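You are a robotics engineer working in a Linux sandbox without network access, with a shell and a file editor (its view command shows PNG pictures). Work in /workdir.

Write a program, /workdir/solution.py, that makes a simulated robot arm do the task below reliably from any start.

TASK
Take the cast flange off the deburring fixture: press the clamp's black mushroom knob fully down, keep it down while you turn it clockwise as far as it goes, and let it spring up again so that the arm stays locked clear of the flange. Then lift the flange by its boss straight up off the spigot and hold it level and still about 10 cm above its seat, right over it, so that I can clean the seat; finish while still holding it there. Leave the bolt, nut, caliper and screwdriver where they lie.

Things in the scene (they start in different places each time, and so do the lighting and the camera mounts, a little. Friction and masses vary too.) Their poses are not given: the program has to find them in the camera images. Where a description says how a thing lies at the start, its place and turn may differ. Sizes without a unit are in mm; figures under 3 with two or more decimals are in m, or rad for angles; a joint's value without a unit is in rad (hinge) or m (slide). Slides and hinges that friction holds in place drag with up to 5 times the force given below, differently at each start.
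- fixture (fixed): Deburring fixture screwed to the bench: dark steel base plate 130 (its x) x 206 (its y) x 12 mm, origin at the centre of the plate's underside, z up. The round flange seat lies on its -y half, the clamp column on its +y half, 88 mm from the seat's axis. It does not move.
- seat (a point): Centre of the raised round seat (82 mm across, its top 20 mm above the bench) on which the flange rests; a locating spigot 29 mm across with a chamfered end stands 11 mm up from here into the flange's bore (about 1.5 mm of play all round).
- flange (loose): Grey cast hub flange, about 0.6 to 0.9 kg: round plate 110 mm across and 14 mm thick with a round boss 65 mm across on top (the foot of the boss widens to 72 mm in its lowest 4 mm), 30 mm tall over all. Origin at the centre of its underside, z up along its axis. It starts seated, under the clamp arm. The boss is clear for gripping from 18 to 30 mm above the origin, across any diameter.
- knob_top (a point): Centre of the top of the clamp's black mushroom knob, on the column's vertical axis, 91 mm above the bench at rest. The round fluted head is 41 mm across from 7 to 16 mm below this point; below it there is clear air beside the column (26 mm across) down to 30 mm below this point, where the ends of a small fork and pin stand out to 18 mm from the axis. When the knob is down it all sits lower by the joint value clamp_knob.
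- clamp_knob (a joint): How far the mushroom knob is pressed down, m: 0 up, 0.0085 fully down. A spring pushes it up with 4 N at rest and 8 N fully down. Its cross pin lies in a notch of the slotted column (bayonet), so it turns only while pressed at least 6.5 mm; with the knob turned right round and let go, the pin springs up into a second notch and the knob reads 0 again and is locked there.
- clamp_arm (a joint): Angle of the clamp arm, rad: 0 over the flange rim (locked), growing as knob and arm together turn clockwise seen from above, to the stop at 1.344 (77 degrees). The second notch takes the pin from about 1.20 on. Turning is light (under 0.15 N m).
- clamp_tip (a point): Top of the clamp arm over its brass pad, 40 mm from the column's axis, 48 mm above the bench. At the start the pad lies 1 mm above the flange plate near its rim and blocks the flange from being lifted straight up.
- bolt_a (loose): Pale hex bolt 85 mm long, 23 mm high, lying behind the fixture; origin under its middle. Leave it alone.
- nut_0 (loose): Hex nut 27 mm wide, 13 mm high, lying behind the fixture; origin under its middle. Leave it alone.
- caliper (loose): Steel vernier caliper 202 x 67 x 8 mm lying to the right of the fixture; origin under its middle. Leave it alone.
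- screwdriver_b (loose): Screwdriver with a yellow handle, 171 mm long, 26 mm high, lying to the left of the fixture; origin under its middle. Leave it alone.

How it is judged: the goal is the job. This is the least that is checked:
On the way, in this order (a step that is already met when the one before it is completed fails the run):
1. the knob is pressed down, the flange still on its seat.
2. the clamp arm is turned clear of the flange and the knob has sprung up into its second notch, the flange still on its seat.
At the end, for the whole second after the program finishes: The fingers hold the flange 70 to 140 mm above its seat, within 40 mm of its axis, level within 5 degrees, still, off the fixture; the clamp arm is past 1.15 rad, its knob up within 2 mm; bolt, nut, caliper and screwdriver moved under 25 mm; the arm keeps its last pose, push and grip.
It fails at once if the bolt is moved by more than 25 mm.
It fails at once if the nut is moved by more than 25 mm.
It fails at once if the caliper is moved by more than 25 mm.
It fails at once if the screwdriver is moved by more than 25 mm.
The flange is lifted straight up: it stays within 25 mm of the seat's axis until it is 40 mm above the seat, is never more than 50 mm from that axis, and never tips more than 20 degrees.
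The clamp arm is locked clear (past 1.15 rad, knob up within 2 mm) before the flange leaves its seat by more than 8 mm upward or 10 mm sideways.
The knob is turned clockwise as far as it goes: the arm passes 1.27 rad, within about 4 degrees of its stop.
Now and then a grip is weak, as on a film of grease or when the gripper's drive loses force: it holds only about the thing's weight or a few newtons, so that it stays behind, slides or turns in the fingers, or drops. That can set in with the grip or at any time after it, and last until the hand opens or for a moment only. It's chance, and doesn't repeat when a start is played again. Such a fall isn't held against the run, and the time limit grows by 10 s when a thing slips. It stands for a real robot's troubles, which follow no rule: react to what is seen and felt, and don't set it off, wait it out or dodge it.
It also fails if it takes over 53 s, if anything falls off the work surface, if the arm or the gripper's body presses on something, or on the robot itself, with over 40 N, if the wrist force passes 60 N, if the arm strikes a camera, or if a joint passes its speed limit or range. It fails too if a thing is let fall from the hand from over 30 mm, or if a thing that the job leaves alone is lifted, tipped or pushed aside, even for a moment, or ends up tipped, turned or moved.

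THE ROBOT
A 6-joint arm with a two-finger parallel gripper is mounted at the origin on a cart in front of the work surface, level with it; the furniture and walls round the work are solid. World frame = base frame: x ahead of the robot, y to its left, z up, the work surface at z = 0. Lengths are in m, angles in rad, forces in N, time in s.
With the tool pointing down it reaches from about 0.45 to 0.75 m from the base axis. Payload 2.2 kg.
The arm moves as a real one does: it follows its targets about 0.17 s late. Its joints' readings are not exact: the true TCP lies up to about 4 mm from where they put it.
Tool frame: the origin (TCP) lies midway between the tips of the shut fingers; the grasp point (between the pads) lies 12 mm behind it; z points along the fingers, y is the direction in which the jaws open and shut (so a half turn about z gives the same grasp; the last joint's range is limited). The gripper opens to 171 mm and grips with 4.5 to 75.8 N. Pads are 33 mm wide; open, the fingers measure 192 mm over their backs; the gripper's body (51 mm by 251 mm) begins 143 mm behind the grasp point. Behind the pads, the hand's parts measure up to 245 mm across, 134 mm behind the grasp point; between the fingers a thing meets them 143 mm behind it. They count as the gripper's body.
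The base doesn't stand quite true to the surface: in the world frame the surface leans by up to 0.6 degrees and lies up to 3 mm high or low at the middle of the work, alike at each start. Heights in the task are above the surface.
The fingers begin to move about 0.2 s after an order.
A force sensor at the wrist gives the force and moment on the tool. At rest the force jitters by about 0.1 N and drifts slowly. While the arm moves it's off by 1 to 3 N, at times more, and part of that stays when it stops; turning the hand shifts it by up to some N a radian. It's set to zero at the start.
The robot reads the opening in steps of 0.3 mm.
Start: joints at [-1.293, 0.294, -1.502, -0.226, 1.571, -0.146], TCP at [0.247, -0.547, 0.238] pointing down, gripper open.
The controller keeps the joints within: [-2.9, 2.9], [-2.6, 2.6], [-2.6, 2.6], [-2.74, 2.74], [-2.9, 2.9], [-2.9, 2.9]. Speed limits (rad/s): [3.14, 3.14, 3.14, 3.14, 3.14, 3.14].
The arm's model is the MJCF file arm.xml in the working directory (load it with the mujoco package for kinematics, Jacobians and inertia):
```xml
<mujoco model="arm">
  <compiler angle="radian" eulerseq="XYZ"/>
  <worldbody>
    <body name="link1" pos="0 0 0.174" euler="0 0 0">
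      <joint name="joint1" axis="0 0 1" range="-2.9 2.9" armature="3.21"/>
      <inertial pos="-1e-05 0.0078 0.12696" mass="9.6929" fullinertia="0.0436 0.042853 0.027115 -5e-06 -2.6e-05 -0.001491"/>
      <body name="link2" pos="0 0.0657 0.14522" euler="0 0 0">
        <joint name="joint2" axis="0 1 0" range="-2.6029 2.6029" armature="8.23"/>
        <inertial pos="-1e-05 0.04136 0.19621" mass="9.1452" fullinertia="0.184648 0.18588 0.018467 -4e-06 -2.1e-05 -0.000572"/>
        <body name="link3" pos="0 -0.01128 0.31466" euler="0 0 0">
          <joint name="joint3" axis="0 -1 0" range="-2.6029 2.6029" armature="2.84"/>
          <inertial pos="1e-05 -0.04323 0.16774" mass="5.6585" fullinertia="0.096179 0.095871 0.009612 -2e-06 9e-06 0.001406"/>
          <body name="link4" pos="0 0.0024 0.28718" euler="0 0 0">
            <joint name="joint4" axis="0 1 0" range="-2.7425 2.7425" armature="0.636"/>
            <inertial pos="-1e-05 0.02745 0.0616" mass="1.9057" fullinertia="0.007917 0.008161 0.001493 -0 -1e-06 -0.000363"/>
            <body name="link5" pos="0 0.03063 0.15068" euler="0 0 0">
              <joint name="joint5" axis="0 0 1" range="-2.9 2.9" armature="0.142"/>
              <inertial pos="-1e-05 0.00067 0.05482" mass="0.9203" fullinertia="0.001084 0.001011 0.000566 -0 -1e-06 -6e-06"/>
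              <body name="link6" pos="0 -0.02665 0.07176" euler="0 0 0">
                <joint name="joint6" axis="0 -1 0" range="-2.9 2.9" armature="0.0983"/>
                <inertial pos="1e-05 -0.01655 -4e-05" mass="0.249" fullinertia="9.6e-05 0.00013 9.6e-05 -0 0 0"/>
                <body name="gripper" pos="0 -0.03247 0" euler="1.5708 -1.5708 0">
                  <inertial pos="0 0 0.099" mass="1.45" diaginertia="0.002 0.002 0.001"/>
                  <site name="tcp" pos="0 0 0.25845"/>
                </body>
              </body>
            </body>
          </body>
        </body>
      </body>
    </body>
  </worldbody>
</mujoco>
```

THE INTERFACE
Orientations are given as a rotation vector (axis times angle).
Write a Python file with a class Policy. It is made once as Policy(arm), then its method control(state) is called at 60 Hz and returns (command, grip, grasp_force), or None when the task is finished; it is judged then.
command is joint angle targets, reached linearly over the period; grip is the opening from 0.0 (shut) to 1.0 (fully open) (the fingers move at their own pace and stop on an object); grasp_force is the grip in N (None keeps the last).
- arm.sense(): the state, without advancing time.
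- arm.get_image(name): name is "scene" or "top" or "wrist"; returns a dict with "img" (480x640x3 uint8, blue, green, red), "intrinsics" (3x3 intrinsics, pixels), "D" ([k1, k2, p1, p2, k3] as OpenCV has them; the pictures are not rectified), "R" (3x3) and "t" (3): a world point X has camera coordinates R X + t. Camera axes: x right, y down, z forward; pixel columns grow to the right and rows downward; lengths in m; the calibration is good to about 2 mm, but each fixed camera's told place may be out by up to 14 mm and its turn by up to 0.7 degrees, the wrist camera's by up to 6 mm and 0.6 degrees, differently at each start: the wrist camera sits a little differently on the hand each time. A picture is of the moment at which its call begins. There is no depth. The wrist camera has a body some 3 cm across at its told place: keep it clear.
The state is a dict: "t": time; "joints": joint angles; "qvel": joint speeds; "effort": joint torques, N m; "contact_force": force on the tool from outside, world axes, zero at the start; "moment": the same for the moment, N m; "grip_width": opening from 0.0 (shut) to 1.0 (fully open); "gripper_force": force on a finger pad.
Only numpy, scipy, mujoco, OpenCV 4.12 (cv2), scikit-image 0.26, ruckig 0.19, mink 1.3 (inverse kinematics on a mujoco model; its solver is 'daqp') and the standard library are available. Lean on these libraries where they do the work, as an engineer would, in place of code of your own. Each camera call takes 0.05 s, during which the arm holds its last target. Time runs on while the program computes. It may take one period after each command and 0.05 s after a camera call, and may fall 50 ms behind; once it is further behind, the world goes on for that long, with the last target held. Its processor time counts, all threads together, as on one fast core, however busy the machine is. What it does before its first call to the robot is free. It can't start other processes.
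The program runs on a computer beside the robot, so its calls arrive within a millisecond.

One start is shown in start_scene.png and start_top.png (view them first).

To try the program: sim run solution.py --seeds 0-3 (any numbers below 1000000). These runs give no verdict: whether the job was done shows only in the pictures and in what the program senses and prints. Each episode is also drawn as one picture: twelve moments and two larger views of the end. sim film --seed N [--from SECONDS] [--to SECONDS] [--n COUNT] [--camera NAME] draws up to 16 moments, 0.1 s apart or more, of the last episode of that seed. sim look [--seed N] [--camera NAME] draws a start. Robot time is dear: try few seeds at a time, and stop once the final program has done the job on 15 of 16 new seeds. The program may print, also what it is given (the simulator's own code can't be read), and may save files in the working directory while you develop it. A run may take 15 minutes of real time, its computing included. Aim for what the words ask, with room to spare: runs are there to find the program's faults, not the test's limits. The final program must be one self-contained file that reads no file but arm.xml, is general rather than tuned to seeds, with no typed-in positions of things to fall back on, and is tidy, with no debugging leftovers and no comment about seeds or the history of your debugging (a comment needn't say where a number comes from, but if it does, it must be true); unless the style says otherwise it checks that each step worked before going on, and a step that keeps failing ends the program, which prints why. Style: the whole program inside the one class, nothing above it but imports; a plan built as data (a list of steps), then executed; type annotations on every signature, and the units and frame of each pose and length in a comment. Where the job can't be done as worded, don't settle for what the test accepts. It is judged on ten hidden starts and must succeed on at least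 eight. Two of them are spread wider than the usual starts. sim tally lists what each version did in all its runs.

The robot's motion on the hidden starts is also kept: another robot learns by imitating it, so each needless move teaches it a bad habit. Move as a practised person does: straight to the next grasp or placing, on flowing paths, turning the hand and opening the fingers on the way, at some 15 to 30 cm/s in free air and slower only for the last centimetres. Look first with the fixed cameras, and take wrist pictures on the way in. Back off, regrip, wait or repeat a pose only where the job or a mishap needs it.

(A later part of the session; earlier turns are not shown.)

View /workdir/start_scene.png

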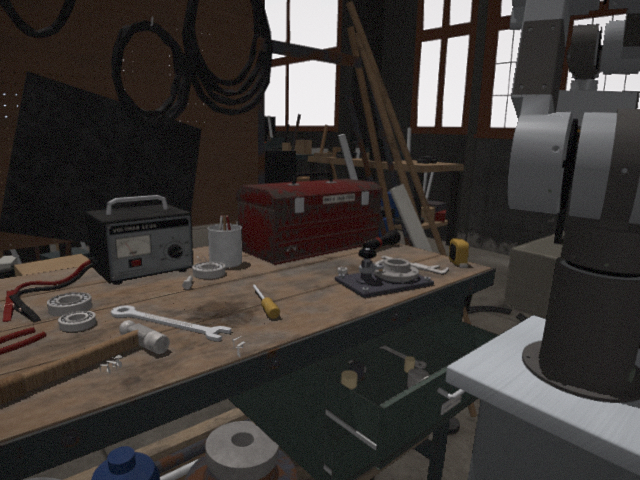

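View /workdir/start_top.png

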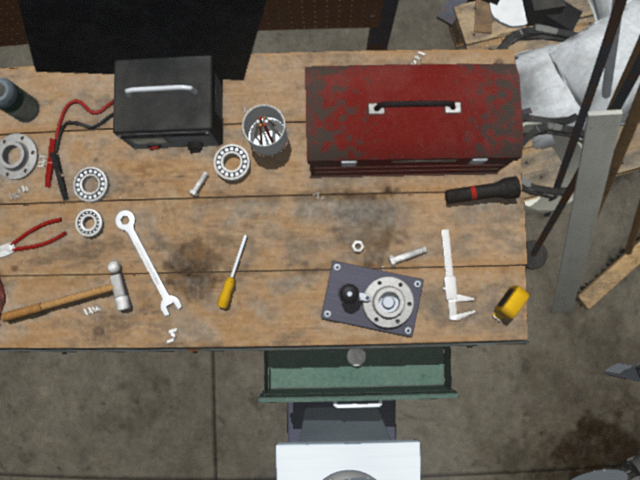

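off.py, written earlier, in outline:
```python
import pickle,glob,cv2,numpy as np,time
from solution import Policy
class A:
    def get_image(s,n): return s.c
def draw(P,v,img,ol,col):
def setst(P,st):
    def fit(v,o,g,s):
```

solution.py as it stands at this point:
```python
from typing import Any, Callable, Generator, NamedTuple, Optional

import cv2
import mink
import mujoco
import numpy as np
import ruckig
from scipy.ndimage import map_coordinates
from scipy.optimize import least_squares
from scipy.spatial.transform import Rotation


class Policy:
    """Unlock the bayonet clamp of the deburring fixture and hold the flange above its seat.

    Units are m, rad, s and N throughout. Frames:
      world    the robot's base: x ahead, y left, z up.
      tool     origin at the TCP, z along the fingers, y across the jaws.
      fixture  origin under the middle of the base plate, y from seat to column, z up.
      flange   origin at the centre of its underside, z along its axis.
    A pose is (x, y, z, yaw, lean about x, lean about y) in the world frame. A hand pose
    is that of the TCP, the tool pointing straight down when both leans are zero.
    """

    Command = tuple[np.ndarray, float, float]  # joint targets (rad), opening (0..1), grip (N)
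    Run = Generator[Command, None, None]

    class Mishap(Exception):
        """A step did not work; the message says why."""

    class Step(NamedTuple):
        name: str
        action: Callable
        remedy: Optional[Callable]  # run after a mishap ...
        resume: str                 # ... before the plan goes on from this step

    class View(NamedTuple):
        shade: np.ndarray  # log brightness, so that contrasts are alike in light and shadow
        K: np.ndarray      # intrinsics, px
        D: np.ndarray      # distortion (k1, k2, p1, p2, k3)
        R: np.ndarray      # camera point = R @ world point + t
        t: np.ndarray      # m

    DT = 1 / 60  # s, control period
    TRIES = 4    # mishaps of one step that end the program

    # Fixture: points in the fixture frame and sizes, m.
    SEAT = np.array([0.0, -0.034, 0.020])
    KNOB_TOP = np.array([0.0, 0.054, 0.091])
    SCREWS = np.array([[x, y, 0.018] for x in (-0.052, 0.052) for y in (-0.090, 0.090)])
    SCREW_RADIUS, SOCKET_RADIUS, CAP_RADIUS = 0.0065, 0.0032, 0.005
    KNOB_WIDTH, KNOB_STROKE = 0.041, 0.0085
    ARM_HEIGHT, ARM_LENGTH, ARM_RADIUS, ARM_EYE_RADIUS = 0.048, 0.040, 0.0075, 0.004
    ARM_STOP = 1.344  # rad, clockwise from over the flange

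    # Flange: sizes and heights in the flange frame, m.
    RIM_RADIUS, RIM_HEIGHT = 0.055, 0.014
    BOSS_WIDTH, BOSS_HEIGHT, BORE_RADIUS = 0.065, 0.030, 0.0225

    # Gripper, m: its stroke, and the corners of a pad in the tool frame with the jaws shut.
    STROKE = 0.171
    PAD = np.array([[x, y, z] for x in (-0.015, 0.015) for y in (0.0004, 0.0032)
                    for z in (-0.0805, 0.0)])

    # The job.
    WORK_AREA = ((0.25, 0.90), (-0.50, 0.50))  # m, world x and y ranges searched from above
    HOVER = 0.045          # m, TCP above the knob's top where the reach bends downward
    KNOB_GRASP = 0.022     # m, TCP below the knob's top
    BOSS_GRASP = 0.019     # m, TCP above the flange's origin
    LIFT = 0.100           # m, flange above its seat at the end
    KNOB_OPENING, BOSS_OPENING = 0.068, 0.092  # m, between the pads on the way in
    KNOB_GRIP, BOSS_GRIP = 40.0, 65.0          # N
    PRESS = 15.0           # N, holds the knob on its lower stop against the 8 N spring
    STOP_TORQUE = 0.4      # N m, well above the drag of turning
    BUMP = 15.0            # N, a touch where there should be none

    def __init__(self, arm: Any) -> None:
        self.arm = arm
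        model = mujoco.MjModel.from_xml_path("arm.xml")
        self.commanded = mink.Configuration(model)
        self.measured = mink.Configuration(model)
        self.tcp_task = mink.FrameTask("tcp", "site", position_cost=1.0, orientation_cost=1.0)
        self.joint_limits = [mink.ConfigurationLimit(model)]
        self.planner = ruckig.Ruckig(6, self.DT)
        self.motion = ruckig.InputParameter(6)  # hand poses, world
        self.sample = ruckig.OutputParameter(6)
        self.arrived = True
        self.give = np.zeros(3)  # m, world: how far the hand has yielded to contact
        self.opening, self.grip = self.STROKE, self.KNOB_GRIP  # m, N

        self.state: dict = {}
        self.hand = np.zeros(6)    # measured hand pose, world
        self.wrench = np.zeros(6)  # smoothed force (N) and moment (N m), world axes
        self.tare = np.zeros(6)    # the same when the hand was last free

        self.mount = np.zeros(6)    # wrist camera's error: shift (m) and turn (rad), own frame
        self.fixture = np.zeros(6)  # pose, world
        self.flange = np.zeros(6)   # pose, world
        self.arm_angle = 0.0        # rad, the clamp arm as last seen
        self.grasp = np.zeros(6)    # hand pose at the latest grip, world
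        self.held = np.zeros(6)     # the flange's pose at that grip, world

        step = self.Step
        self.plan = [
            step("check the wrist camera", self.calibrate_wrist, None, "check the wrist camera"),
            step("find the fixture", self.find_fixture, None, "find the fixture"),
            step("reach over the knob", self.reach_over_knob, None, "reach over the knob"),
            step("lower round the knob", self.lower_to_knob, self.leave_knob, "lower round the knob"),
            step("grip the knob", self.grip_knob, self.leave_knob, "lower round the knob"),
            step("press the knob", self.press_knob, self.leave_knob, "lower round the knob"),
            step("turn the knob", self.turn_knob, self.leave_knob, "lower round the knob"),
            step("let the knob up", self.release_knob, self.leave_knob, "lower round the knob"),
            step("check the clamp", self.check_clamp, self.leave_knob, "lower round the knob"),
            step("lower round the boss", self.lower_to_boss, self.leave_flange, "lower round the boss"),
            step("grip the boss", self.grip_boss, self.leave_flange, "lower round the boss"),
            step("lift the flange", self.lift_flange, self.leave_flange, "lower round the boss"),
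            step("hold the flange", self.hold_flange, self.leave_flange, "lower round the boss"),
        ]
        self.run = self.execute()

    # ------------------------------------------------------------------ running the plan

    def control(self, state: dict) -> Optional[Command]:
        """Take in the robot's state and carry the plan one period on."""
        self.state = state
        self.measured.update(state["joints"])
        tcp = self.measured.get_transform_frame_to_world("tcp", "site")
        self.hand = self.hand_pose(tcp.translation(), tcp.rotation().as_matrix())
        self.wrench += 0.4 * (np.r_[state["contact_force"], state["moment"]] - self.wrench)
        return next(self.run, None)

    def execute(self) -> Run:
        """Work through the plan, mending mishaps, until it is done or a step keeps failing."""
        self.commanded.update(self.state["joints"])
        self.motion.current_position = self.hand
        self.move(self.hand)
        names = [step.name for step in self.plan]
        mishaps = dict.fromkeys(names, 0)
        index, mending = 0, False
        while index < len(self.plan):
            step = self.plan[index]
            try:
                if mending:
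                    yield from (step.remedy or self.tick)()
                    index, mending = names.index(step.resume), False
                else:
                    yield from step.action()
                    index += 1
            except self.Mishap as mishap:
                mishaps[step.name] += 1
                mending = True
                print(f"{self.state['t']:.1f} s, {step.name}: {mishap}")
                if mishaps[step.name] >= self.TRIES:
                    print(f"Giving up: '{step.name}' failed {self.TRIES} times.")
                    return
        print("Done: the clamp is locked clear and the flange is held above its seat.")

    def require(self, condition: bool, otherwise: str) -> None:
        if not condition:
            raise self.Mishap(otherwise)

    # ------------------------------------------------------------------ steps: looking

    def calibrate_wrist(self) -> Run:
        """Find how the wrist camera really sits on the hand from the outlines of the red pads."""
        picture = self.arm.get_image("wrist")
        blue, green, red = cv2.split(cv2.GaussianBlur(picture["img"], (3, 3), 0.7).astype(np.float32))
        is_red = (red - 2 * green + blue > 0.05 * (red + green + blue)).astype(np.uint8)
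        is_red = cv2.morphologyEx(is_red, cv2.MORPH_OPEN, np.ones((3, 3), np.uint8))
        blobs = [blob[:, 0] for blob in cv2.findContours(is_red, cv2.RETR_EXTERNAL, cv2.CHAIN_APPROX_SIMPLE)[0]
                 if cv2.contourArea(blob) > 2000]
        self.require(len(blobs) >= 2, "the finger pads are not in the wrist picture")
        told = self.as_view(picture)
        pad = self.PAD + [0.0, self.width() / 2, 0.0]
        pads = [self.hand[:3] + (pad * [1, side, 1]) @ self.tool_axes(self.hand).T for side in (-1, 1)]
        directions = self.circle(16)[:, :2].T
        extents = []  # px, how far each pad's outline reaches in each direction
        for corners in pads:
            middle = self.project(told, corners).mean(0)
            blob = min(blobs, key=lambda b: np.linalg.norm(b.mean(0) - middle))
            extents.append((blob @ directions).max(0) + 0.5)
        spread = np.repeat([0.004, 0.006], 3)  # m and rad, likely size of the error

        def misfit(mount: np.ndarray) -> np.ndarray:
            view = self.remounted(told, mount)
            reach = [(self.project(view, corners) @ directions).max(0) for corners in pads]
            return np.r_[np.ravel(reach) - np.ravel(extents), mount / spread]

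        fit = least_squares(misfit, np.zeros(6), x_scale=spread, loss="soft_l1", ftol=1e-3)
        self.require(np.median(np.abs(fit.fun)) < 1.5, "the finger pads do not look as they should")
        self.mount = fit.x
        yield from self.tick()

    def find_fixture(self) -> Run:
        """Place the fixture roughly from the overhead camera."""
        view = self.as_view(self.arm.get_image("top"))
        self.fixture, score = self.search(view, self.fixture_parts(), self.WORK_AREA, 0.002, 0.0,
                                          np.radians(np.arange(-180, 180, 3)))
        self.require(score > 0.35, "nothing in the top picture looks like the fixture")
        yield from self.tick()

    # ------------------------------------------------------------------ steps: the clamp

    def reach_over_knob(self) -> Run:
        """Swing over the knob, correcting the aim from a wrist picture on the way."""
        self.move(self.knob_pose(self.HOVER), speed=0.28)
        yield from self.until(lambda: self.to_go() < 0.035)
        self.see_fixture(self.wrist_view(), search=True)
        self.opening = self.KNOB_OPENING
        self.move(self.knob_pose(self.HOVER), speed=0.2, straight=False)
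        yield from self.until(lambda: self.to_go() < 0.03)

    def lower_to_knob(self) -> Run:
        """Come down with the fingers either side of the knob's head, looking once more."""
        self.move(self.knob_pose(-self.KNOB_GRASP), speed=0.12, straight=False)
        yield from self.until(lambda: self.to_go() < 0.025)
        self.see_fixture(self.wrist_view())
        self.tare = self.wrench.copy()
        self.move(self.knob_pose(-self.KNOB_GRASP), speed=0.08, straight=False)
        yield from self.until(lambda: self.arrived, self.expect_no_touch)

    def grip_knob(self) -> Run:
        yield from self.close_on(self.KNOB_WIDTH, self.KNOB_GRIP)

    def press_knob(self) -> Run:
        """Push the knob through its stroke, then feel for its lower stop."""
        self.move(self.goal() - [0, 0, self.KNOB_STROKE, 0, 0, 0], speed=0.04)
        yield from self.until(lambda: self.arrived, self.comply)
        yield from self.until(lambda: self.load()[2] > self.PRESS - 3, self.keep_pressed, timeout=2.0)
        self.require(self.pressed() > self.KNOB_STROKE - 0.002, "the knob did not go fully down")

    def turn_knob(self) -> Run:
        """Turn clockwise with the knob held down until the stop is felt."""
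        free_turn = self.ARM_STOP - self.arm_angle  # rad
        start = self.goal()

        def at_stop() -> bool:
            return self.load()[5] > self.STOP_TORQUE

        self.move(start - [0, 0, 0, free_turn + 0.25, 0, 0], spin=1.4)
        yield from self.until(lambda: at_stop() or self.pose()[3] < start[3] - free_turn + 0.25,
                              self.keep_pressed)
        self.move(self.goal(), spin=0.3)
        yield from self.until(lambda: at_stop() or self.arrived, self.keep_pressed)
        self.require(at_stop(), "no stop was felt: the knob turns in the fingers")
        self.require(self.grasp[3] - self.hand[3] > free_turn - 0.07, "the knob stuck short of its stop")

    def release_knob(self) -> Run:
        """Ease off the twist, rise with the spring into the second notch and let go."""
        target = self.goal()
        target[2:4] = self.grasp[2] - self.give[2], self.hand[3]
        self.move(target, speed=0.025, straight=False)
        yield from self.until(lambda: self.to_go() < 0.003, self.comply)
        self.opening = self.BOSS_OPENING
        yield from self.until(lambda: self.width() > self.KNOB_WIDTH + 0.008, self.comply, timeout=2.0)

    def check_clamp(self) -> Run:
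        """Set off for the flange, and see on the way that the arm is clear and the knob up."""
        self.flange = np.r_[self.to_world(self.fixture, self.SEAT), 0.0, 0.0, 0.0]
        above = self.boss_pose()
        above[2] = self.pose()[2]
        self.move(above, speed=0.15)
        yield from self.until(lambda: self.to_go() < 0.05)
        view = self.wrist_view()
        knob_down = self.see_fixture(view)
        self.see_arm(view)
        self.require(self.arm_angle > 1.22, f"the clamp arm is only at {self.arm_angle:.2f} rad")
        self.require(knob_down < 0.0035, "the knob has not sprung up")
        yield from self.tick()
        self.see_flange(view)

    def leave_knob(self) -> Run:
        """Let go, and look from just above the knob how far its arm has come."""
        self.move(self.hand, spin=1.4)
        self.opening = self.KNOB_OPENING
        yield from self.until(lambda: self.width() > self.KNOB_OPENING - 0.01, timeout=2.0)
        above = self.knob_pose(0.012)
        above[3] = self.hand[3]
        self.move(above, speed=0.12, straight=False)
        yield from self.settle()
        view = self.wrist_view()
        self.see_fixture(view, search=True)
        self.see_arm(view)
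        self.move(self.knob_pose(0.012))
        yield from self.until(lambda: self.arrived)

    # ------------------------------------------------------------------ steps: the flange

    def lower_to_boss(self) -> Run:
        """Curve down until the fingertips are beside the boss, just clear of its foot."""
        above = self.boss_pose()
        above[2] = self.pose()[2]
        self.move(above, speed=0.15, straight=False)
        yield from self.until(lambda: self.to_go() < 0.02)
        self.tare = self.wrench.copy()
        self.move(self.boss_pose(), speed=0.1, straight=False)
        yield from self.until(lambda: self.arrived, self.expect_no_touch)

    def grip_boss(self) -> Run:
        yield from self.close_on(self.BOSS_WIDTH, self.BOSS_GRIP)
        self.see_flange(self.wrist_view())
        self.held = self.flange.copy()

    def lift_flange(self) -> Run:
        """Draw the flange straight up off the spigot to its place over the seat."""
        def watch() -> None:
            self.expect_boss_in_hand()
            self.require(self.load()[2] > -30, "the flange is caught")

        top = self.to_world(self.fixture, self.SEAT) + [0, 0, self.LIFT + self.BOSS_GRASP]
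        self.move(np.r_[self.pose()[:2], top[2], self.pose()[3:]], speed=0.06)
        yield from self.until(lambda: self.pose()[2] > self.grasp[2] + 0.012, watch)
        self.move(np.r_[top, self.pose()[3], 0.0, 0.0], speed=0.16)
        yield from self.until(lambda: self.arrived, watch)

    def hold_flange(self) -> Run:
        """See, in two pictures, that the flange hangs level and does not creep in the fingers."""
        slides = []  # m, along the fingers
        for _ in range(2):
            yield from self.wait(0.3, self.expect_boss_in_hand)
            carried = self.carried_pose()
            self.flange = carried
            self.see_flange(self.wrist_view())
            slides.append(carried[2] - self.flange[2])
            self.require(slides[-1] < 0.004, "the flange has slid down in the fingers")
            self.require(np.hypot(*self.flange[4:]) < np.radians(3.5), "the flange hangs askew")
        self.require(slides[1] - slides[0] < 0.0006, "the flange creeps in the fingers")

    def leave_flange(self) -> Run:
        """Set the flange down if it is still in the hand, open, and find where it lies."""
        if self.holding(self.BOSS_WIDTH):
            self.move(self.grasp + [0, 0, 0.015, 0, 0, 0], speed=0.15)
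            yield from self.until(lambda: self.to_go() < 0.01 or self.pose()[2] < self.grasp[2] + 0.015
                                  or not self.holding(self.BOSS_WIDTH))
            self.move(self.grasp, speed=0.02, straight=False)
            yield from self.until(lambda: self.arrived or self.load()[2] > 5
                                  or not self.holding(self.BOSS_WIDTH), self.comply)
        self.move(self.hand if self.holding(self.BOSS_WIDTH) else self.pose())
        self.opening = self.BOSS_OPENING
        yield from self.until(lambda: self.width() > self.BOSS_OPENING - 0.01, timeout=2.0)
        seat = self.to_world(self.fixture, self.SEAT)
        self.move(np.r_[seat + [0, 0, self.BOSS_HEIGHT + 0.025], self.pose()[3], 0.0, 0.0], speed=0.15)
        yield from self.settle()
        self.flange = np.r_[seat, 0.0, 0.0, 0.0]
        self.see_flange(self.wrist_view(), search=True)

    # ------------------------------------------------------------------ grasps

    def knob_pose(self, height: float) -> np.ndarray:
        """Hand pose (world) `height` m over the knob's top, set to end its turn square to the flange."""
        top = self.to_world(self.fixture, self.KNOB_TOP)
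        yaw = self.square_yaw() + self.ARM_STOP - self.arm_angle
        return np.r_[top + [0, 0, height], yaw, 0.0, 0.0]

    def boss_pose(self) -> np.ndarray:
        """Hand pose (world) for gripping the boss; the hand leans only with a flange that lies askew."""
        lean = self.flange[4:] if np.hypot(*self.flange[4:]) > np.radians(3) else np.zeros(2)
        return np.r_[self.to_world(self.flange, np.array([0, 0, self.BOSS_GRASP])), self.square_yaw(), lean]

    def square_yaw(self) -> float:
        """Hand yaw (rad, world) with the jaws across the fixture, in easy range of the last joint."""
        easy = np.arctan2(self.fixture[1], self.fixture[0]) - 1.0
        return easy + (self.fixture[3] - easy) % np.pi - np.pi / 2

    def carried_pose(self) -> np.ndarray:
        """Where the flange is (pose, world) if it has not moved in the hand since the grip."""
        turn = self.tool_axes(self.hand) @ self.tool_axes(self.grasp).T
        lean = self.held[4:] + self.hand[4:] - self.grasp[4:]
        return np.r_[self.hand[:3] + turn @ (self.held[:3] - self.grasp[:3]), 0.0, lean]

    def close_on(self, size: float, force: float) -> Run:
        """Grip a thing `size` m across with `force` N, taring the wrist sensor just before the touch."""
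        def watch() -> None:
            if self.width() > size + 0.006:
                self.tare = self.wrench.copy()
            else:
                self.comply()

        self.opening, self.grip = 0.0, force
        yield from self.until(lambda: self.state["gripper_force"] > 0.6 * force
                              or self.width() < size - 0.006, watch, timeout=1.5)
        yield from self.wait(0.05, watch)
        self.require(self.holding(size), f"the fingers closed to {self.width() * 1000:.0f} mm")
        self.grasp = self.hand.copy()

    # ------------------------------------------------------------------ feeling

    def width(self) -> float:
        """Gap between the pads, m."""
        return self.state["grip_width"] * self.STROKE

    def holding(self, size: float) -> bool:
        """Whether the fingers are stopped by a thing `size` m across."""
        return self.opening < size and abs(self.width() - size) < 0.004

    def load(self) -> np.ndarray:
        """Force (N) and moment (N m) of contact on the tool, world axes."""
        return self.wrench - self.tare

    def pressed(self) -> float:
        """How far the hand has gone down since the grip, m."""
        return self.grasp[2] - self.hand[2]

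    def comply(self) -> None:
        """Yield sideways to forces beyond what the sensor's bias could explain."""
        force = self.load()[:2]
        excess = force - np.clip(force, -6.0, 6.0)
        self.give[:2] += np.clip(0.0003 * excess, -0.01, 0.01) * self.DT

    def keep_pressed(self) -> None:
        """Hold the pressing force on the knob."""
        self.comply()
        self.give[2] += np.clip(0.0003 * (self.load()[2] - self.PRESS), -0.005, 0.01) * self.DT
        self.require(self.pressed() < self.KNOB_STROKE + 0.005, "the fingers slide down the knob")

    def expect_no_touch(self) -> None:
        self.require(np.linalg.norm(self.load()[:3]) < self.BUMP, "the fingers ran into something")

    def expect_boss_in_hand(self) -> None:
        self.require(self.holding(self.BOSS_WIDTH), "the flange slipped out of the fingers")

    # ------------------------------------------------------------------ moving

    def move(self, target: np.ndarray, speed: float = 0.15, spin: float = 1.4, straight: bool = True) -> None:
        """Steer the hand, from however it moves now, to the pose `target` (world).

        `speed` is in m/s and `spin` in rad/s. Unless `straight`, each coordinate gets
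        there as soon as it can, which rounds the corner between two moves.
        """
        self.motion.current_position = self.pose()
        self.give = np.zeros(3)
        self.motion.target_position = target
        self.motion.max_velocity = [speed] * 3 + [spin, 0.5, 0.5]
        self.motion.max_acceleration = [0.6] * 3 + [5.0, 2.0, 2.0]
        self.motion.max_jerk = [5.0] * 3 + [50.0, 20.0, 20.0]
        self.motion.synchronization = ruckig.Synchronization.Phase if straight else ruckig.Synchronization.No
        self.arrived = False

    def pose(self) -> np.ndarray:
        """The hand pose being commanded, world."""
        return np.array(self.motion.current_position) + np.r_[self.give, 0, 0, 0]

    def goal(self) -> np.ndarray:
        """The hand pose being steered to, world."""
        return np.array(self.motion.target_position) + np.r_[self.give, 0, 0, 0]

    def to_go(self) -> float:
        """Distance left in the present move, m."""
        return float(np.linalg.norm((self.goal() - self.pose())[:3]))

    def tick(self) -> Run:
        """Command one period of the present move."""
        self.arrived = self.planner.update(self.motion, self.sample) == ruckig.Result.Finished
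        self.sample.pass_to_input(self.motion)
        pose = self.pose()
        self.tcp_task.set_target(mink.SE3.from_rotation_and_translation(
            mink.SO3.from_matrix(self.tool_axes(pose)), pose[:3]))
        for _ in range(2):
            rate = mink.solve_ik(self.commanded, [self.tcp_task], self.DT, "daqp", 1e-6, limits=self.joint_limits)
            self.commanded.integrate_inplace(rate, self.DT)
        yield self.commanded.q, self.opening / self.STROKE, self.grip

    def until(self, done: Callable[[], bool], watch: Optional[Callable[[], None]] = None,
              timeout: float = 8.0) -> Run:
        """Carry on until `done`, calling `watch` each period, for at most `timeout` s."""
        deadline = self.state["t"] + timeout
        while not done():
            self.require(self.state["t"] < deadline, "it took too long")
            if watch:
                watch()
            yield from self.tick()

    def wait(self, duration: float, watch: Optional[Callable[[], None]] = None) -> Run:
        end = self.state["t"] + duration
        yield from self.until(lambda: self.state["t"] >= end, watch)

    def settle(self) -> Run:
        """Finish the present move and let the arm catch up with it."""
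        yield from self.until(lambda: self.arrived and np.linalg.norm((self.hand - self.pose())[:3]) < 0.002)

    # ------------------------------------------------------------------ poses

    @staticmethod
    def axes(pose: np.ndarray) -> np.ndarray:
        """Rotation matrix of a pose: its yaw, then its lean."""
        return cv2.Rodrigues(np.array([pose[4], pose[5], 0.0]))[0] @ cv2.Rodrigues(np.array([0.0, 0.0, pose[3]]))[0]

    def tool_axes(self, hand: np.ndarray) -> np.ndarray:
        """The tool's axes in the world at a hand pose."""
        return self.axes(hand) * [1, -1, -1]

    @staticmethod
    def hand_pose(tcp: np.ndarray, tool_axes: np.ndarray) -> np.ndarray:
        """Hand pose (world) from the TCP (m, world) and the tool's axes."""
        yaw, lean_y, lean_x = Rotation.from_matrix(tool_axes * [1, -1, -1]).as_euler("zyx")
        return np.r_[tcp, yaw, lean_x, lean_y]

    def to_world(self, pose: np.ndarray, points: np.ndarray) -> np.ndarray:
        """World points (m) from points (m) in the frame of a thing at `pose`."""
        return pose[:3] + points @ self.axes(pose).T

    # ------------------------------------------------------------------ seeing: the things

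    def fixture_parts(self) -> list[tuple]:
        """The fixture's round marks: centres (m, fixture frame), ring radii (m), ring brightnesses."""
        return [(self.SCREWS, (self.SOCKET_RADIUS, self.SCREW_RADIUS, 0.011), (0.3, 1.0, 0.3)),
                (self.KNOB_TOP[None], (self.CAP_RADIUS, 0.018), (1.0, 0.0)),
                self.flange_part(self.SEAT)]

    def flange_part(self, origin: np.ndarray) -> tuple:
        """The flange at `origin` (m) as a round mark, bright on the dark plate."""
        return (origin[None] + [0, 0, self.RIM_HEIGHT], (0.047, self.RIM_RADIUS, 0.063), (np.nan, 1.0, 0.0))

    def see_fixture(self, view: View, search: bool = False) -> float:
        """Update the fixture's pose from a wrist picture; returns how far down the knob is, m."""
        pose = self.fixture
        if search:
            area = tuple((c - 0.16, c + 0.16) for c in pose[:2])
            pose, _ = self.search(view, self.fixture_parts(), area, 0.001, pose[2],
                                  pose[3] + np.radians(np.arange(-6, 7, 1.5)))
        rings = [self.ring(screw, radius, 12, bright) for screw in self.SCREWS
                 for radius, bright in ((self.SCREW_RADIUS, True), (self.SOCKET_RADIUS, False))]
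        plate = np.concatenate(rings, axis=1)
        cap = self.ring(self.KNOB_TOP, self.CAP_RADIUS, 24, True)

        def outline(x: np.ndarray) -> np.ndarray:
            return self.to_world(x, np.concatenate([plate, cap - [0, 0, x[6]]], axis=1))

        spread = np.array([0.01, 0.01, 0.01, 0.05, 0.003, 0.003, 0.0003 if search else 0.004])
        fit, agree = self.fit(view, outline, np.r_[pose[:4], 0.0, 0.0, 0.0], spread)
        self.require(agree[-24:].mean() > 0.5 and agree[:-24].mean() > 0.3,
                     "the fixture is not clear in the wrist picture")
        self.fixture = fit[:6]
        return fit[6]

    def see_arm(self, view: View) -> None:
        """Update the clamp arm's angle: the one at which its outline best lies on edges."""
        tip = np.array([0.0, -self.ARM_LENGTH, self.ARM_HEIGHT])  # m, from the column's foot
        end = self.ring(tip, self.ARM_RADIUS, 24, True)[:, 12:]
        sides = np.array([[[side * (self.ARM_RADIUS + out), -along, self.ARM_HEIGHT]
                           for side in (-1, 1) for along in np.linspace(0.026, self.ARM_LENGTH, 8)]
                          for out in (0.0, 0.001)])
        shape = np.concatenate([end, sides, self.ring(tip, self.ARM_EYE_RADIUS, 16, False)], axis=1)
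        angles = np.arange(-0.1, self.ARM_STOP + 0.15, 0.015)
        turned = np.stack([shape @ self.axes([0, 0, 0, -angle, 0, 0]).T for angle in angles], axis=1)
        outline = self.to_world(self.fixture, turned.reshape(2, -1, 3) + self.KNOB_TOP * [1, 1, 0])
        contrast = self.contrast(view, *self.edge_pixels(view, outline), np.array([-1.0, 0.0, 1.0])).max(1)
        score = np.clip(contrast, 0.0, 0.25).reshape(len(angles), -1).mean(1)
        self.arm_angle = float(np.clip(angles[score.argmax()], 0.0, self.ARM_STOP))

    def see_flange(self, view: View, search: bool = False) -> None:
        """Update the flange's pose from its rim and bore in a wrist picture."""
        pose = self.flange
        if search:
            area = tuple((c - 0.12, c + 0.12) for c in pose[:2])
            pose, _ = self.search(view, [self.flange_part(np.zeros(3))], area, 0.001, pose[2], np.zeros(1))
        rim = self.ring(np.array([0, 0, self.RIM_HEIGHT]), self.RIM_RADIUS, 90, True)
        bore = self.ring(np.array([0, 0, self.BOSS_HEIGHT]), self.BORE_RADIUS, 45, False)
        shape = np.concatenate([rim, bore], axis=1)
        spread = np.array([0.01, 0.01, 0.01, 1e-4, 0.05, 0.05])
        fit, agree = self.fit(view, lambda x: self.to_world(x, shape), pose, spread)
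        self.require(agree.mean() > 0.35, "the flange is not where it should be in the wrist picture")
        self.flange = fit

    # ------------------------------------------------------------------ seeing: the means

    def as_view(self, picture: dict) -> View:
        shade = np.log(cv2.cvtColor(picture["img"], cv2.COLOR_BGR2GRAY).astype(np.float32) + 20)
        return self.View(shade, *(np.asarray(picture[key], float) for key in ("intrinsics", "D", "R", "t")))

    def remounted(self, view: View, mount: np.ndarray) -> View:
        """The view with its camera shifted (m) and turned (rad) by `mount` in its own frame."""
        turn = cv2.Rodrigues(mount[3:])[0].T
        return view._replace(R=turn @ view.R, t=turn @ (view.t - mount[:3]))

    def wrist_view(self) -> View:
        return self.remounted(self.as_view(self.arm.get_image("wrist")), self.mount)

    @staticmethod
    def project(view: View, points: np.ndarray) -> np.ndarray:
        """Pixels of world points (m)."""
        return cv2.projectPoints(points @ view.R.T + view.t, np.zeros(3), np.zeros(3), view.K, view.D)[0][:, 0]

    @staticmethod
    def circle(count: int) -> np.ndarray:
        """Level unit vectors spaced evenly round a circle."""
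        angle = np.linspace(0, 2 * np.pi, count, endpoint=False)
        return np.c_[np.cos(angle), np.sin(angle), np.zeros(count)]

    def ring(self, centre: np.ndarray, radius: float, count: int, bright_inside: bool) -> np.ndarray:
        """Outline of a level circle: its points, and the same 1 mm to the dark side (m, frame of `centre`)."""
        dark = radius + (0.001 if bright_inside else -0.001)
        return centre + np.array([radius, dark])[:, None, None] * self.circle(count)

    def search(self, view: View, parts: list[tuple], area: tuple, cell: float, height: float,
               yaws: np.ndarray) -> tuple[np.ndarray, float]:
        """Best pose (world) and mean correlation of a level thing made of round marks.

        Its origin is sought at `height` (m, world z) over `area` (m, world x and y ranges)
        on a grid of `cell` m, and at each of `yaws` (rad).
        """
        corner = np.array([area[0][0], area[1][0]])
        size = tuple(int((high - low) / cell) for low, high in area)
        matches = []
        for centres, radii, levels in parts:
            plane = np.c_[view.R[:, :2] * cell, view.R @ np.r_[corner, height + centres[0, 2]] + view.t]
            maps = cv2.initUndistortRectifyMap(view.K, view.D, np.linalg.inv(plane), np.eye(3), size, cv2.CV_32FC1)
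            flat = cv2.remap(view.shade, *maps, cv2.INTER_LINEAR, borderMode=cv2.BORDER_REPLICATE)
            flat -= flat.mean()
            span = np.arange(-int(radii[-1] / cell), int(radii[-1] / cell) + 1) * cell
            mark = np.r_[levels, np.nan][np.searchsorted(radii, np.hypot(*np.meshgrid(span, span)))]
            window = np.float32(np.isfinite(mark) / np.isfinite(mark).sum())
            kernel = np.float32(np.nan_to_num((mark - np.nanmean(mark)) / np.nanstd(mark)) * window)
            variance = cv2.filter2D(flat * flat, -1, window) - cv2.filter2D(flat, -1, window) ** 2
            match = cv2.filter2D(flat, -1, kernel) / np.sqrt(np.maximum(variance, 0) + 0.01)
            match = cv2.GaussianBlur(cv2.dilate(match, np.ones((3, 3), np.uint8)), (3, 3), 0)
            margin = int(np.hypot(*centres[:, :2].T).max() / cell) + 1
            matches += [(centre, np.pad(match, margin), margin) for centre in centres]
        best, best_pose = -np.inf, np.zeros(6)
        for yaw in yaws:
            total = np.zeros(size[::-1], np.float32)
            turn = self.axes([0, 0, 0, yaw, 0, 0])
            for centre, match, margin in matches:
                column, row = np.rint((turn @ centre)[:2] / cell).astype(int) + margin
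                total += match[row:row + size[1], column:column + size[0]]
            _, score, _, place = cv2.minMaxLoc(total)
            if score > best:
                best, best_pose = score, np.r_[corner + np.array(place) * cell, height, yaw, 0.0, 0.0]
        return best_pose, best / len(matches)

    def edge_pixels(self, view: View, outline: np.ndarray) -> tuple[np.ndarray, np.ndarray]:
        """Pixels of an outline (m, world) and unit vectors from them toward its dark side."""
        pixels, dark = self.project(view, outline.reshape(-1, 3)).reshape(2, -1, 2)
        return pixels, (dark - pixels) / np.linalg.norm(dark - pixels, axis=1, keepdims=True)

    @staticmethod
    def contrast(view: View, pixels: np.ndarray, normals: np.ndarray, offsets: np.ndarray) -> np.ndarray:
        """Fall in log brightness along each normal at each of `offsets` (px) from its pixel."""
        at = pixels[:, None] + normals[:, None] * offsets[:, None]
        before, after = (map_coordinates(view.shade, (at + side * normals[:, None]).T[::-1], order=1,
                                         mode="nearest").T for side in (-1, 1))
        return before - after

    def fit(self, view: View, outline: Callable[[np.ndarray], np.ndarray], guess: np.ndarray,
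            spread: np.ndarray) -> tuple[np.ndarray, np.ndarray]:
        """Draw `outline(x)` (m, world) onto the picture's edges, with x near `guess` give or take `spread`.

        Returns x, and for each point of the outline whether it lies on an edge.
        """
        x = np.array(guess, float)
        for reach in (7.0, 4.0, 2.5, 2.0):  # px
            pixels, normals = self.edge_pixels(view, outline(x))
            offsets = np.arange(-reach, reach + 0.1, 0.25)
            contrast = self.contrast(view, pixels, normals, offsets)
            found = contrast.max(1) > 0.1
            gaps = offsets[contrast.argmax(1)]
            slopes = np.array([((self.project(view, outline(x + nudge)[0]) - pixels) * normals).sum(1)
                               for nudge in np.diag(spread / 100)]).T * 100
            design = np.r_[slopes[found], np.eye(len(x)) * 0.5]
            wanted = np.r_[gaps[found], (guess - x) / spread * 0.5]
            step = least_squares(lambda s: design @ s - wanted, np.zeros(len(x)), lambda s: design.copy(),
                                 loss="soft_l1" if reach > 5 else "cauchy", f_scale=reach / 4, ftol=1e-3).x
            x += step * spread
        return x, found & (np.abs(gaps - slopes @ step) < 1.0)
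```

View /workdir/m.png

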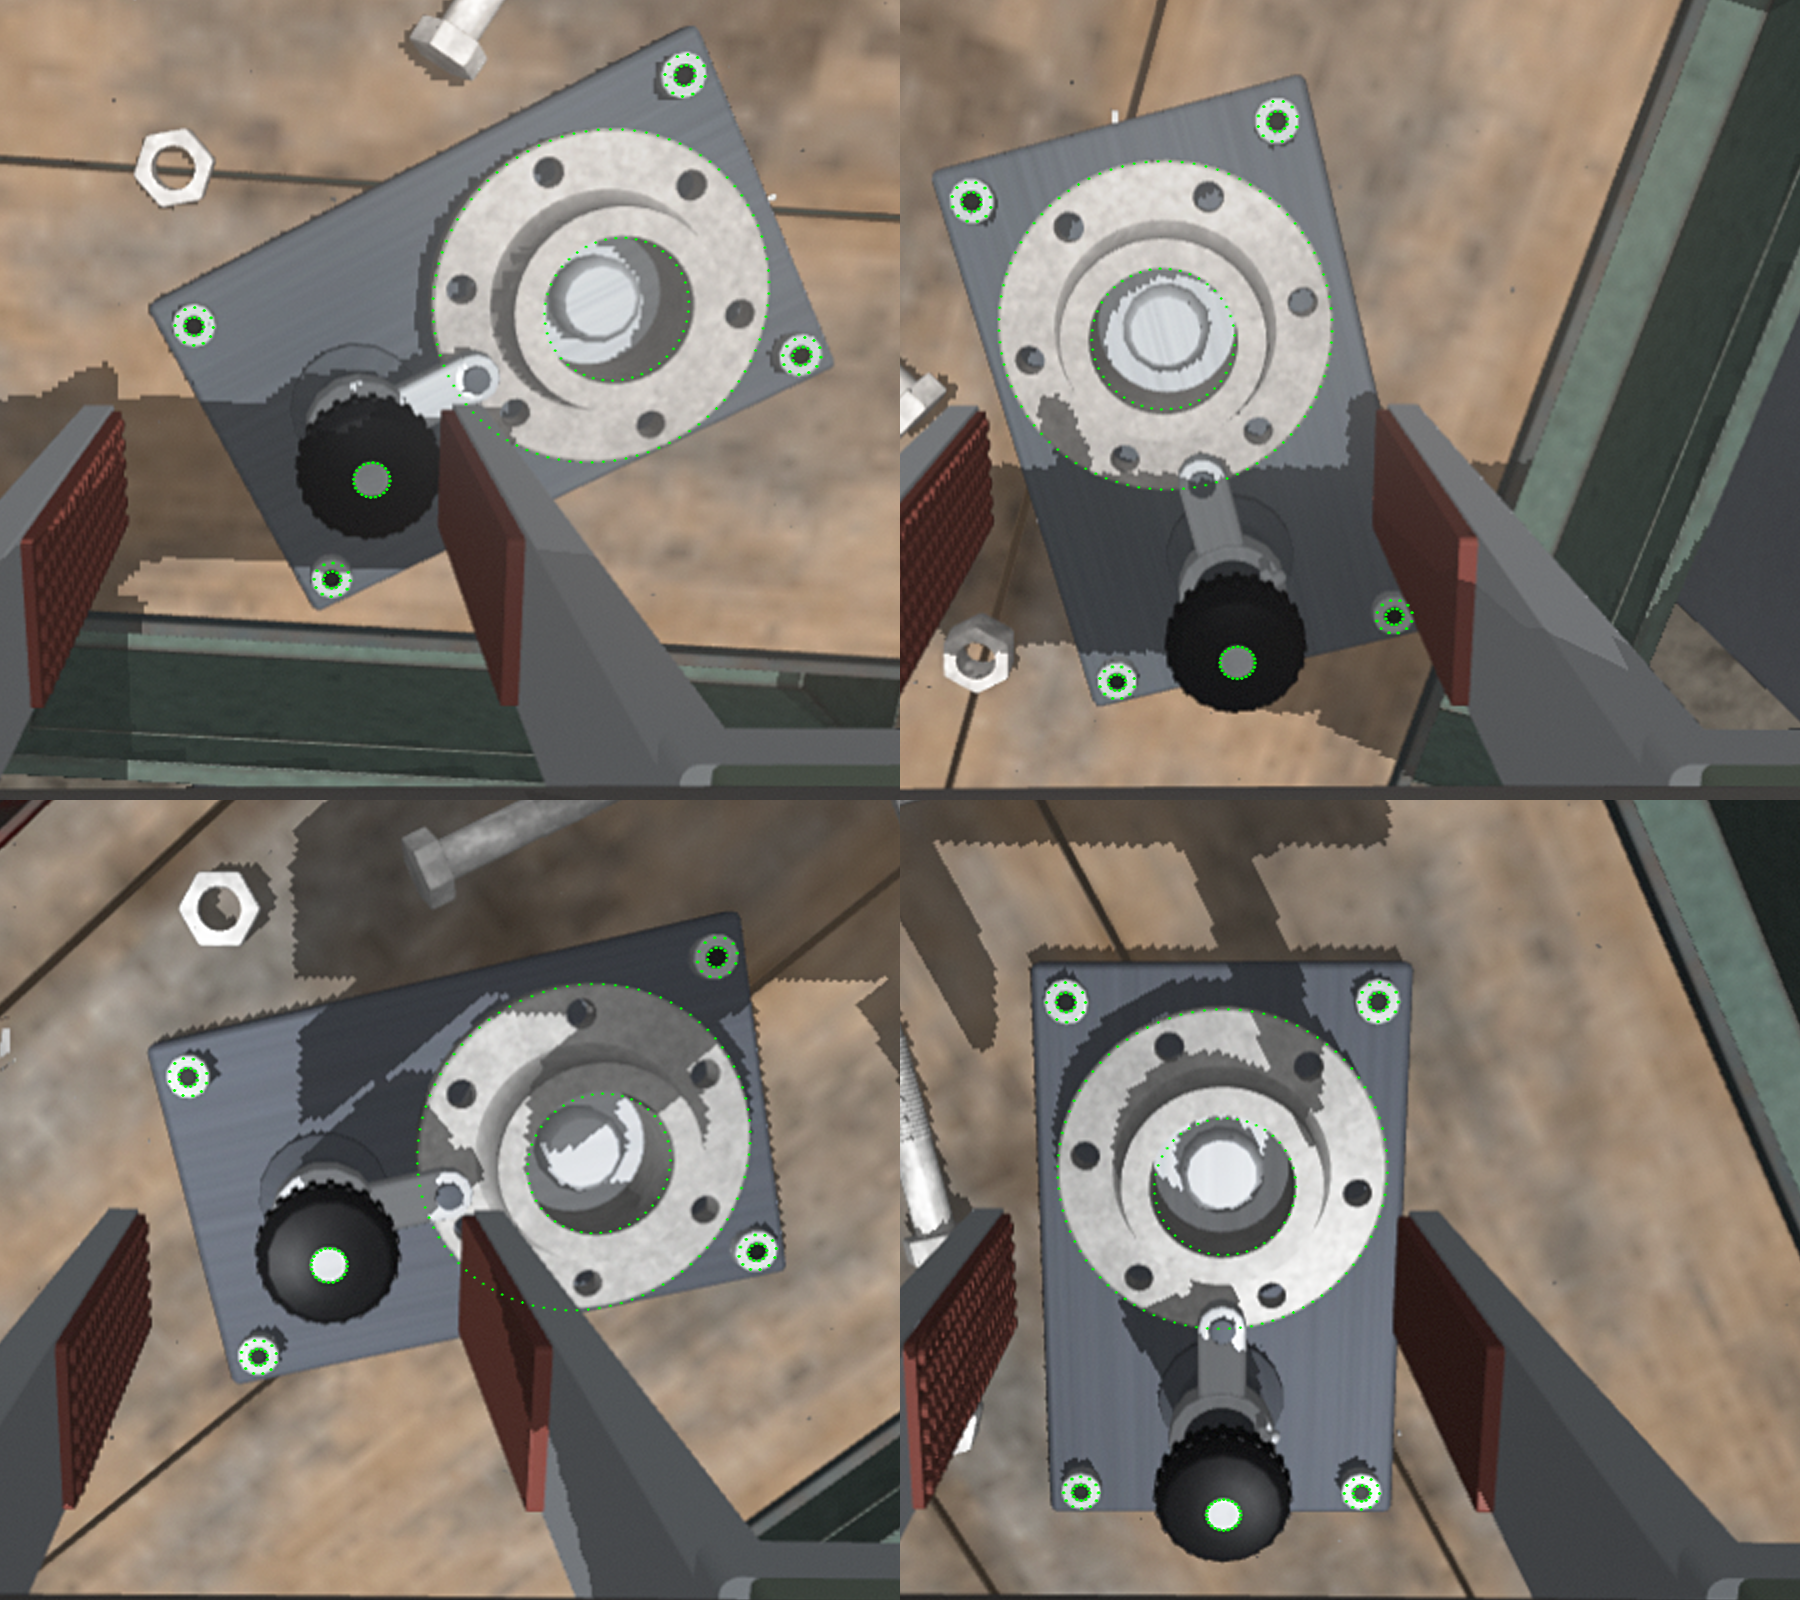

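```bash
cd /workdir; cat > t6.py <<'E'
from off import *
from scipy.optimize import least_squares
rows={0:[],1:[]}
for f in sorted(glob.glob('d/p1_*')):
    log,pics=pickle.load(open(f,'rb'));a=A();P=Policy(a)
    w=[p for p in pics if p['name']=='wrist']
    setst(P,w[0]['st']);P.commanded.update(w[0]['st']['joints']);P.motion.current_position=P.hand;P.move(P.hand)
    a.c=w[0];next(P.calibrate_wrist());a.c=pics[0];next(P.find_fixture())
    for k in (7,8,9,10):
        a.c=w[k];v=P.wrist_view();P.see_fixture(v,True)
        for j,(r,z,b) in enumerate(((.0545,.014,True),(.0225,.03,False))):
            g=np.array([0,0,r]);o=lambda x:P.to_world(P.fixture,P.SEAT+P.ring(np.r_[x[:2],z],x[2],120,b))
            x,ag=P.fit(v,o,g,np.array([.002,.002,.002]))
            px,n=P.edge_pixels(v,o(x));off=np.arange(-3,3.1,.25);c=P.contrast(v,px,n,off)
            print(k,j,(x*1e3).round(2).tolist(),ag.mean().round(2),off[c.argmax(1)][::5])
E
python t6.py
cat > dbg_tail.py <<'E'

import pickle, time
Base = Policy
class Policy(Base):
    def __init__(s, arm):
        s.log=[]; s.pics=[]; s.cur=''; s.events=[]
        class W:
            def get_image(w,n):
                c=arm.get_image(n); s.pics.append(dict(c,name=n,st=s.state,step=s.cur,hand=s.hand.copy())); return c
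        super().__init__(W())
        def wrap(n,f):
            def g():
                s.cur=n; s.events.append((n,round(s.state['t'],2))); yield from f()
            return g
        s.plan[:]=[p._replace(action=wrap(p.name,p.action),remedy=p.remedy and wrap('remedy',p.remedy)) for p in s.plan]
    def see_fixture(s,v,search=False):
        r=super().see_fixture(v,search); print(' %.2f fix'%s.state['t'],(s.fixture*1e3).round(1),'down %.1f'%(r*1e3)); return r
    def see_arm(s,v):
        super().see_arm(v); print(' arm %.2f'%s.arm_angle)
    def see_flange(s,v,search=False):
        g=s.flange.copy(); super().see_flange(v,search); print(' %.2f flange-guess'%s.state['t'],((s.flange-g)*1e3).round(1),'over seat',((s.flange[:3]-s.to_world(s.fixture,s.SEAT))*1e3).round(1),'lean deg',np.degrees(s.flange[4:]).round(1))
    def tamper(s,c): return c
    def control(s,st):
        np.set_printoptions(suppress=True,linewidth=170)
        c=super().control(st)
        s.log.append(dict(st,step=s.cur,hand=s.hand.copy(),pose=s.pose(),load=s.load(),opening=s.opening))
        if c is None:
            print(s.events); print('mount',(s.mount*1e3).round(1))
            pickle.dump((s.log,s.pics),open('d/r_%d.pkl'%int(time.time()*1000),'wb'))
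            return None
        return s.tamper(c)
E
cat > lg.py <<'E'
import pickle,glob,sys,numpy as np
np.set_printoptions(precision=1,suppress=True,linewidth=200)
log,pics=pickle.load(open(sorted(glob.glob('d/r_*'))[int(sys.argv[1])],'rb'))
t0,t1,n=float(sys.argv[2]),float(sys.argv[3]),int(sys.argv[4])
for l in [l for l in log if t0<=l['t']<=t1][::n]:
    print('%.2f %-12s'%(l['t'],l['step'][:12]),l['hand'][:3]*1e3,'%.3f'%l['hand'][3],'err',(l['pose']-l['hand'])[:4]*1e3,'F',l['load'][:3],'Mz %.2f w %.1f gf %.1f'%(l['load'][5],l['grip_width']*171,l['gripper_force']))
E
```

```text
7 0 [1.03, 0.59, 54.16] 0.95 [ 0.2  0.2  0.   0.2 -0.5  0.5 -3.   0.   0.2 -0.2 -0.2  0.   0.2  0.   0.2 -0.2  0.  -0.2 -0.2  0.   0.  -0.5 -0.2 -0.5]
7 1 [-0.04, -0.06, 22.82] 0.73 [-2.8  2.2  1.5  1.5  2.2  3.  -2.8 -0.8 -0.2  0.  -0.2  0.   0.2  0.2  0.   0.   0.  -0.2  0.   0.   0.  -0.2  0.2 -0.5]
8 0 [1.22, 0.81, 54.01] 0.91 [ 0.   0.   0.  -0.5  0.   0.2 -3.  -3.   2.8 -0.2  0.  -0.2  0.2  0.2  0.2  0.   0.  -0.2  0.   0.2  0.  -0.2  0.   0. ]
8 1 [0.04, 0.04, 22.83] 0.81 [ 3.   1.5 -0.2 -0.2  1.   3.  -2.5 -1.  -0.2 -0.2  0.2 -0.5  0.2  0.2  0.  -0.2  0.   0.  -0.2 -0.2  0.   0.2  0.  -0.5]
9 0 [-0.1, 0.3, 53.89] 0.76 [-0.2  0.  -0.2  0.   0.2  0.2  1.2  0.   0.2  0.2 -0.5 -0.2  0.   0.   0.2 -2.8 -2.8 -2.8 -3.   2.2  0.2  0.   0.  -0.2]
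9 1 [-0.1, 0.13, 23.06] 0.76 [ 0.   0.2  0.  -0.2  1.   0.2  0.   3.   0.2 -1.8 -0.5  0.   0.5  0.   0.   0.   0.2  0.  -0.2  0.2  0.   0.   0.2 -0.2]
10 0 [-0.23, -0.8, 53.9] 0.92 [ 0.2  0.  -1.2 -0.2  0.   0.2 -2.5  0.2  0.  -0.2  0.2 -0.2 -0.2  0.5  0.5 -1.   0.   0.  -0.5  0.2  0.  -0.2  0.  -0.2]
10 1 [-0.06, -0.04, 22.96] 0.92 [-0.2  0.   0.   0.   0.2 -0.2  0.   0.2  0.   0.   0.   0.2 -0.8 -0.5 -0.5 -0.2  0.   0.2  0.2  0.   0.   0.   0.   0. ]
7 0 [0.96, 1.02, 54.27] 0.88 [-0.2  0.5  0.2  0.  -0.2  0.   0.5 -0.2  0.2 -3.  -0.2 -3.   0.2  0.2  0.   0.   0.  -0.5 -0.2 -0.2  0.2  0.2  0.   0. ]
7 1 [0.05, 0.16, 22.8] 0.78 [ 3.   1.5  1.5  0.2 -0.2 -0.5  0.  -0.5  0.  -0.2  0.   0.2  0.2  0.   0.   0.   0.   0.  -0.2  0.2 -0.2 -0.8  3.   3. ]
8 0 [1.25, 1.09, 54.17] 0.82 [ 0.5 -0.2  0.   0.2  0.  -0.2  0.   0.   0.5  1.   0.8  2.8 -0.5  0.2  0.2  0.   0.   0.2 -0.8  0.   0.2  0.   0.   0.2]
8 1 [0.27, 0.11, 22.97] 0.78 [-2.2  3.   0.5  0.2  1.8 -1.   0.  -0.2  0.2  0.   0.2  0.   0.   0.   0.   0.2  0.2 -0.5  0.2  0.2 -0.2 -0.2 -0.8 -2.5]
9 0 [-0.03, 0.01, 54.08] 0.9 [-0.5  0.2  0.2  0.   0.2 -0.2 -0.2 -1.2  0.2  0.   0.  -0.2 -0.2 -1.5  0.2  0.   0.   0.2  0.   0.5  0.  -0.2  0.  -0.2]
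9 1 [-0.01, 0.01, 23.01] 1.0 [ 0.   0.5 -0.2  0.   0.  -3.   0.  -0.2  0.   0.2  0.2  0.2 -0.2 -0.2  0.   0.   0.   0.   0.2  0.   0.  -0.2  0.  -0.2]
10 0 [0.02, -1.01, 53.99] 0.95 [-0.5  0.   0.   0.   0.5  0.   2.5  0.   0.5  0.   0.   0.  -0.5 -0.5  0.   0.2  0.2  0.5  0.5  0.   0.2  0.   0.5 -0.2]
10 1 [-0.07, -0.03, 22.78] 0.78 [-0.5  0.  -0.5  0.   0.   0.2  0.2  0.2  0.   0.2  0.  -0.2  0.   0.  -0.2  0.   3.   2.   1.   1.   1.8  3.   1.  -0.5]
```

```bash
cd /workdir; python - <<'E'
s=open('solution.py').read()
s=s.replace("RIM_RADIUS, RIM_HEIGHT = 0.055, 0.014","RIM_RADIUS, RIM_HEIGHT = 0.0546, 0.0103  # the plate's outline as the camera sees it")
s=s.replace("0.065, 0.030, 0.0225","0.065, 0.030, 0.0229")
s=s.replace("""            area = tuple((c - 0.16, c + 0.16) for c in pose[:2])
            pose, _ = self.search(view, self.fixture_parts(), area, 0.001, pose[2],""","""            area = tuple((c - 0.16, c + 0.16) for c in pose[:2])
            pose, _ = self.search(view, self.fixture_parts(), area, 0.0015, pose[2],""")
open('solution.py','w').write(s)
E
OMP_NUM_THREADS=1 python off.py | grep -v search; cat solution.py dbg_tail.py > dbg.py; sim run dbg.py --seeds 1
```

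```text
[ 3.9 -2.7  2.1  3.3  1.7  2.3] 0.019933467999999954
0.122468837
   agree 0.824 [492.2   2.   -2.2 532.2   1.4  -0.7] [464.8  48.4  88.9] 0.043
   agree 0.82 down 0.1 arm 0.00 0.007
   agree 0.87 flange [ 0.  -0.1  0.  -0.  -0.3 -4.7]
   agree 0.825 [490.5   3.6  -3.5 532.1   3.8   1.3] [463.2  49.8  87.8] 0.04
   agree 0.83 down 0.3 arm 0.00 0.006
   agree 0.90 flange [ 0.  -0.  -0.1  0.  -0.1  0.3]
   agree 0.766 [489.7   4.   -4.1 532.    2.4   1.3] [462.5  50.3  87. ] 0.036
   agree 0.73 down 0.1 arm 0.00 0.006
   agree 0.87 flange [ 0.1 -0.   0.1  0.  -1.  -1.4]
   agree 0.807 [489.7   4.   -4.2 531.7   3.3   1. ] [462.4  50.2  87. ] 0.034
   agree 0.82 down -0.0 arm 0.00 0.006
   agree 0.86 flange [ 0.2  0.1  0.3  0.   0.1 -2.6]
   agree 0.768 [489.3   3.6  -4.1 531.6   3.3   0.9] [462.   49.8  87.1] 0.04
   agree 0.77 down 0.1 arm 0.00 0.006
   agree 0.85 flange [ 0.1  0.2  0.2  0.   3.7 -1.8]
   agree 0.639 [489.2   3.8  -4.1 532.5   3.4   1.8] [461.9  50.   87.1] 0.039
   agree 0.62 down -0.1 arm 0.00 0.006
   agree 0.74 flange [-0.  -0.1 -0.4 -0.   4.9  2. ]
   agree 0.7710 [490.2   3.5  -3.6 531.7   4.5   0.1] [462.8  49.6  87.6] 0.041
   agree 0.79 down 0.4 arm 0.00 0.005
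   agree 0.93 flange [ 0.1 -0.1 -0.3  0.   4.3 -5. ]
[-0.5 -5.2  0.2 -1.4 -3.1 -6.9] 0.009960983999999895
0.11105157199999982
   agree 0.624 [ 561.   -34.9   -3.1 -494.9   -0.5    0.4] [586.6  12.7  87.8] 0.036
   agree 0.62 down 1.8 arm 0.00 0.006
   agree 0.67 flange [ -0.   -0.6  -0.1   0.   33.  -27.4]
   agree 0.625 [ 558.8  -34.9   -4.3 -494.3   -0.2    1.8] [584.6  12.7  86.6] 0.034
   agree 0.62 down 0.5 arm 0.00 0.006
   agree 0.85 flange [ 0.5  0.3  0.8 -0.  12.   3.9]
   agree 0.716 [ 558.1  -34.7   -5.2 -496.     3.4    1.6] [583.9  12.5  85.9] 0.034
   agree 0.74 down 0.4 arm 0.00 0.006
   agree 0.84 flange [ 0.7  0.3  1.6 -0.  12.3  3.1]
   agree 0.777 [ 558.1  -34.8   -4.9 -496.7    4.5    0.7] [583.9  12.3  86.3] 0.032
   agree 0.77 down 0.1 arm 0.00 0.005
   agree 0.84 flange [ 0.7  0.3  1.3 -0.   8.5  0.6]
   agree 0.688 [ 557.6  -35.1   -5.1 -496.4    5.     1.6] [583.5  12.   86.1] 0.034
   agree 0.68 down -0.0 arm 0.00 0.005
   agree 0.81 flange [ 0.8  0.2  1.1 -0.  10.1  0.3]
   agree 0.549 [ 557.9  -34.8   -5.4 -496.2    4.5   -0.3] [583.6  12.3  85.8] 0.031
   agree 0.54 down 0.8 arm 0.00 0.005
   agree 0.95 flange [-0.1 -0.1  0.3 -0.   3.5  4.5]
   agree 0.7310 [ 558.6  -35.4   -4.2 -495.8    4.5   -0.2] [584.3  11.7  87. ] 0.034
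   agree 0.76 down 0.4 arm 0.00 0.005
   agree 0.88 flange [-0.  -0.  -0.4  0.   8.6 -0.5]
seed 1: ran (11.88 s)
  peaks (forces smoothed over 0.04 s; joint_speed as a share of its limit): {'wrist_N': 21.27, 'joint_speed': 0.45}
  printed:
     2.52 fix [490.6   3.   -3.  532.5   2.6   0.6] down -0.0
     3.12 fix [489.4   3.3  -3.9 532.1   1.4   1.5] down -0.0
     7.33 fix [489.2   3.1  -3.7 532.4   2.3   1.8] down 0.3
     arm 1.32
     7.40 flange-guess [-0.1 -0.3 -0.4  0.  -3.6 -3.2] over seat [ 0.1 -0.1 -0.5] lean deg [-0.2 -0.2]
     8.70 flange-guess [ 0.3 -0.4  1.   0.   5.   6.1] over seat [ 0.4 -0.5  0.5] lean deg [0.1 0.2]
     10.23 flange-guess [-0.   0.1 -0.2 -0.   1.2  0.5] over seat [-1.2 -0.2 98.8] lean deg [0.2 0.4]
     10.53 flange-guess [-0.   0.1 -0.1 -0.   1.6 -0.2] over seat [ -0.3  -0.5 100.2] lean deg [0.2 0.2]
    Done: the clamp is locked clear and the flange is held above its seat.
    [('check the wrist camera', 0.0), ('find the fixture', 0.07), ('reach over the knob', 0.13), ('lower round the knob', 2.52), ('grip the knob', 3.6), ('press the knob', 4.13), ('turn the knob', 4.78), ('let the knob up', 6.27), ('check the clamp', 6.92), ('lower round the boss', 7.4), ('grip the boss', 8.15), ('lift the flange', 8.7), ('hold the flange', 9.92)]
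    mount [ 3.8 -2.6  2.   3.7  2.1  2. ]
seed 1 drawn, picture: /workdir/pics/film_5_1.png
1 run
```

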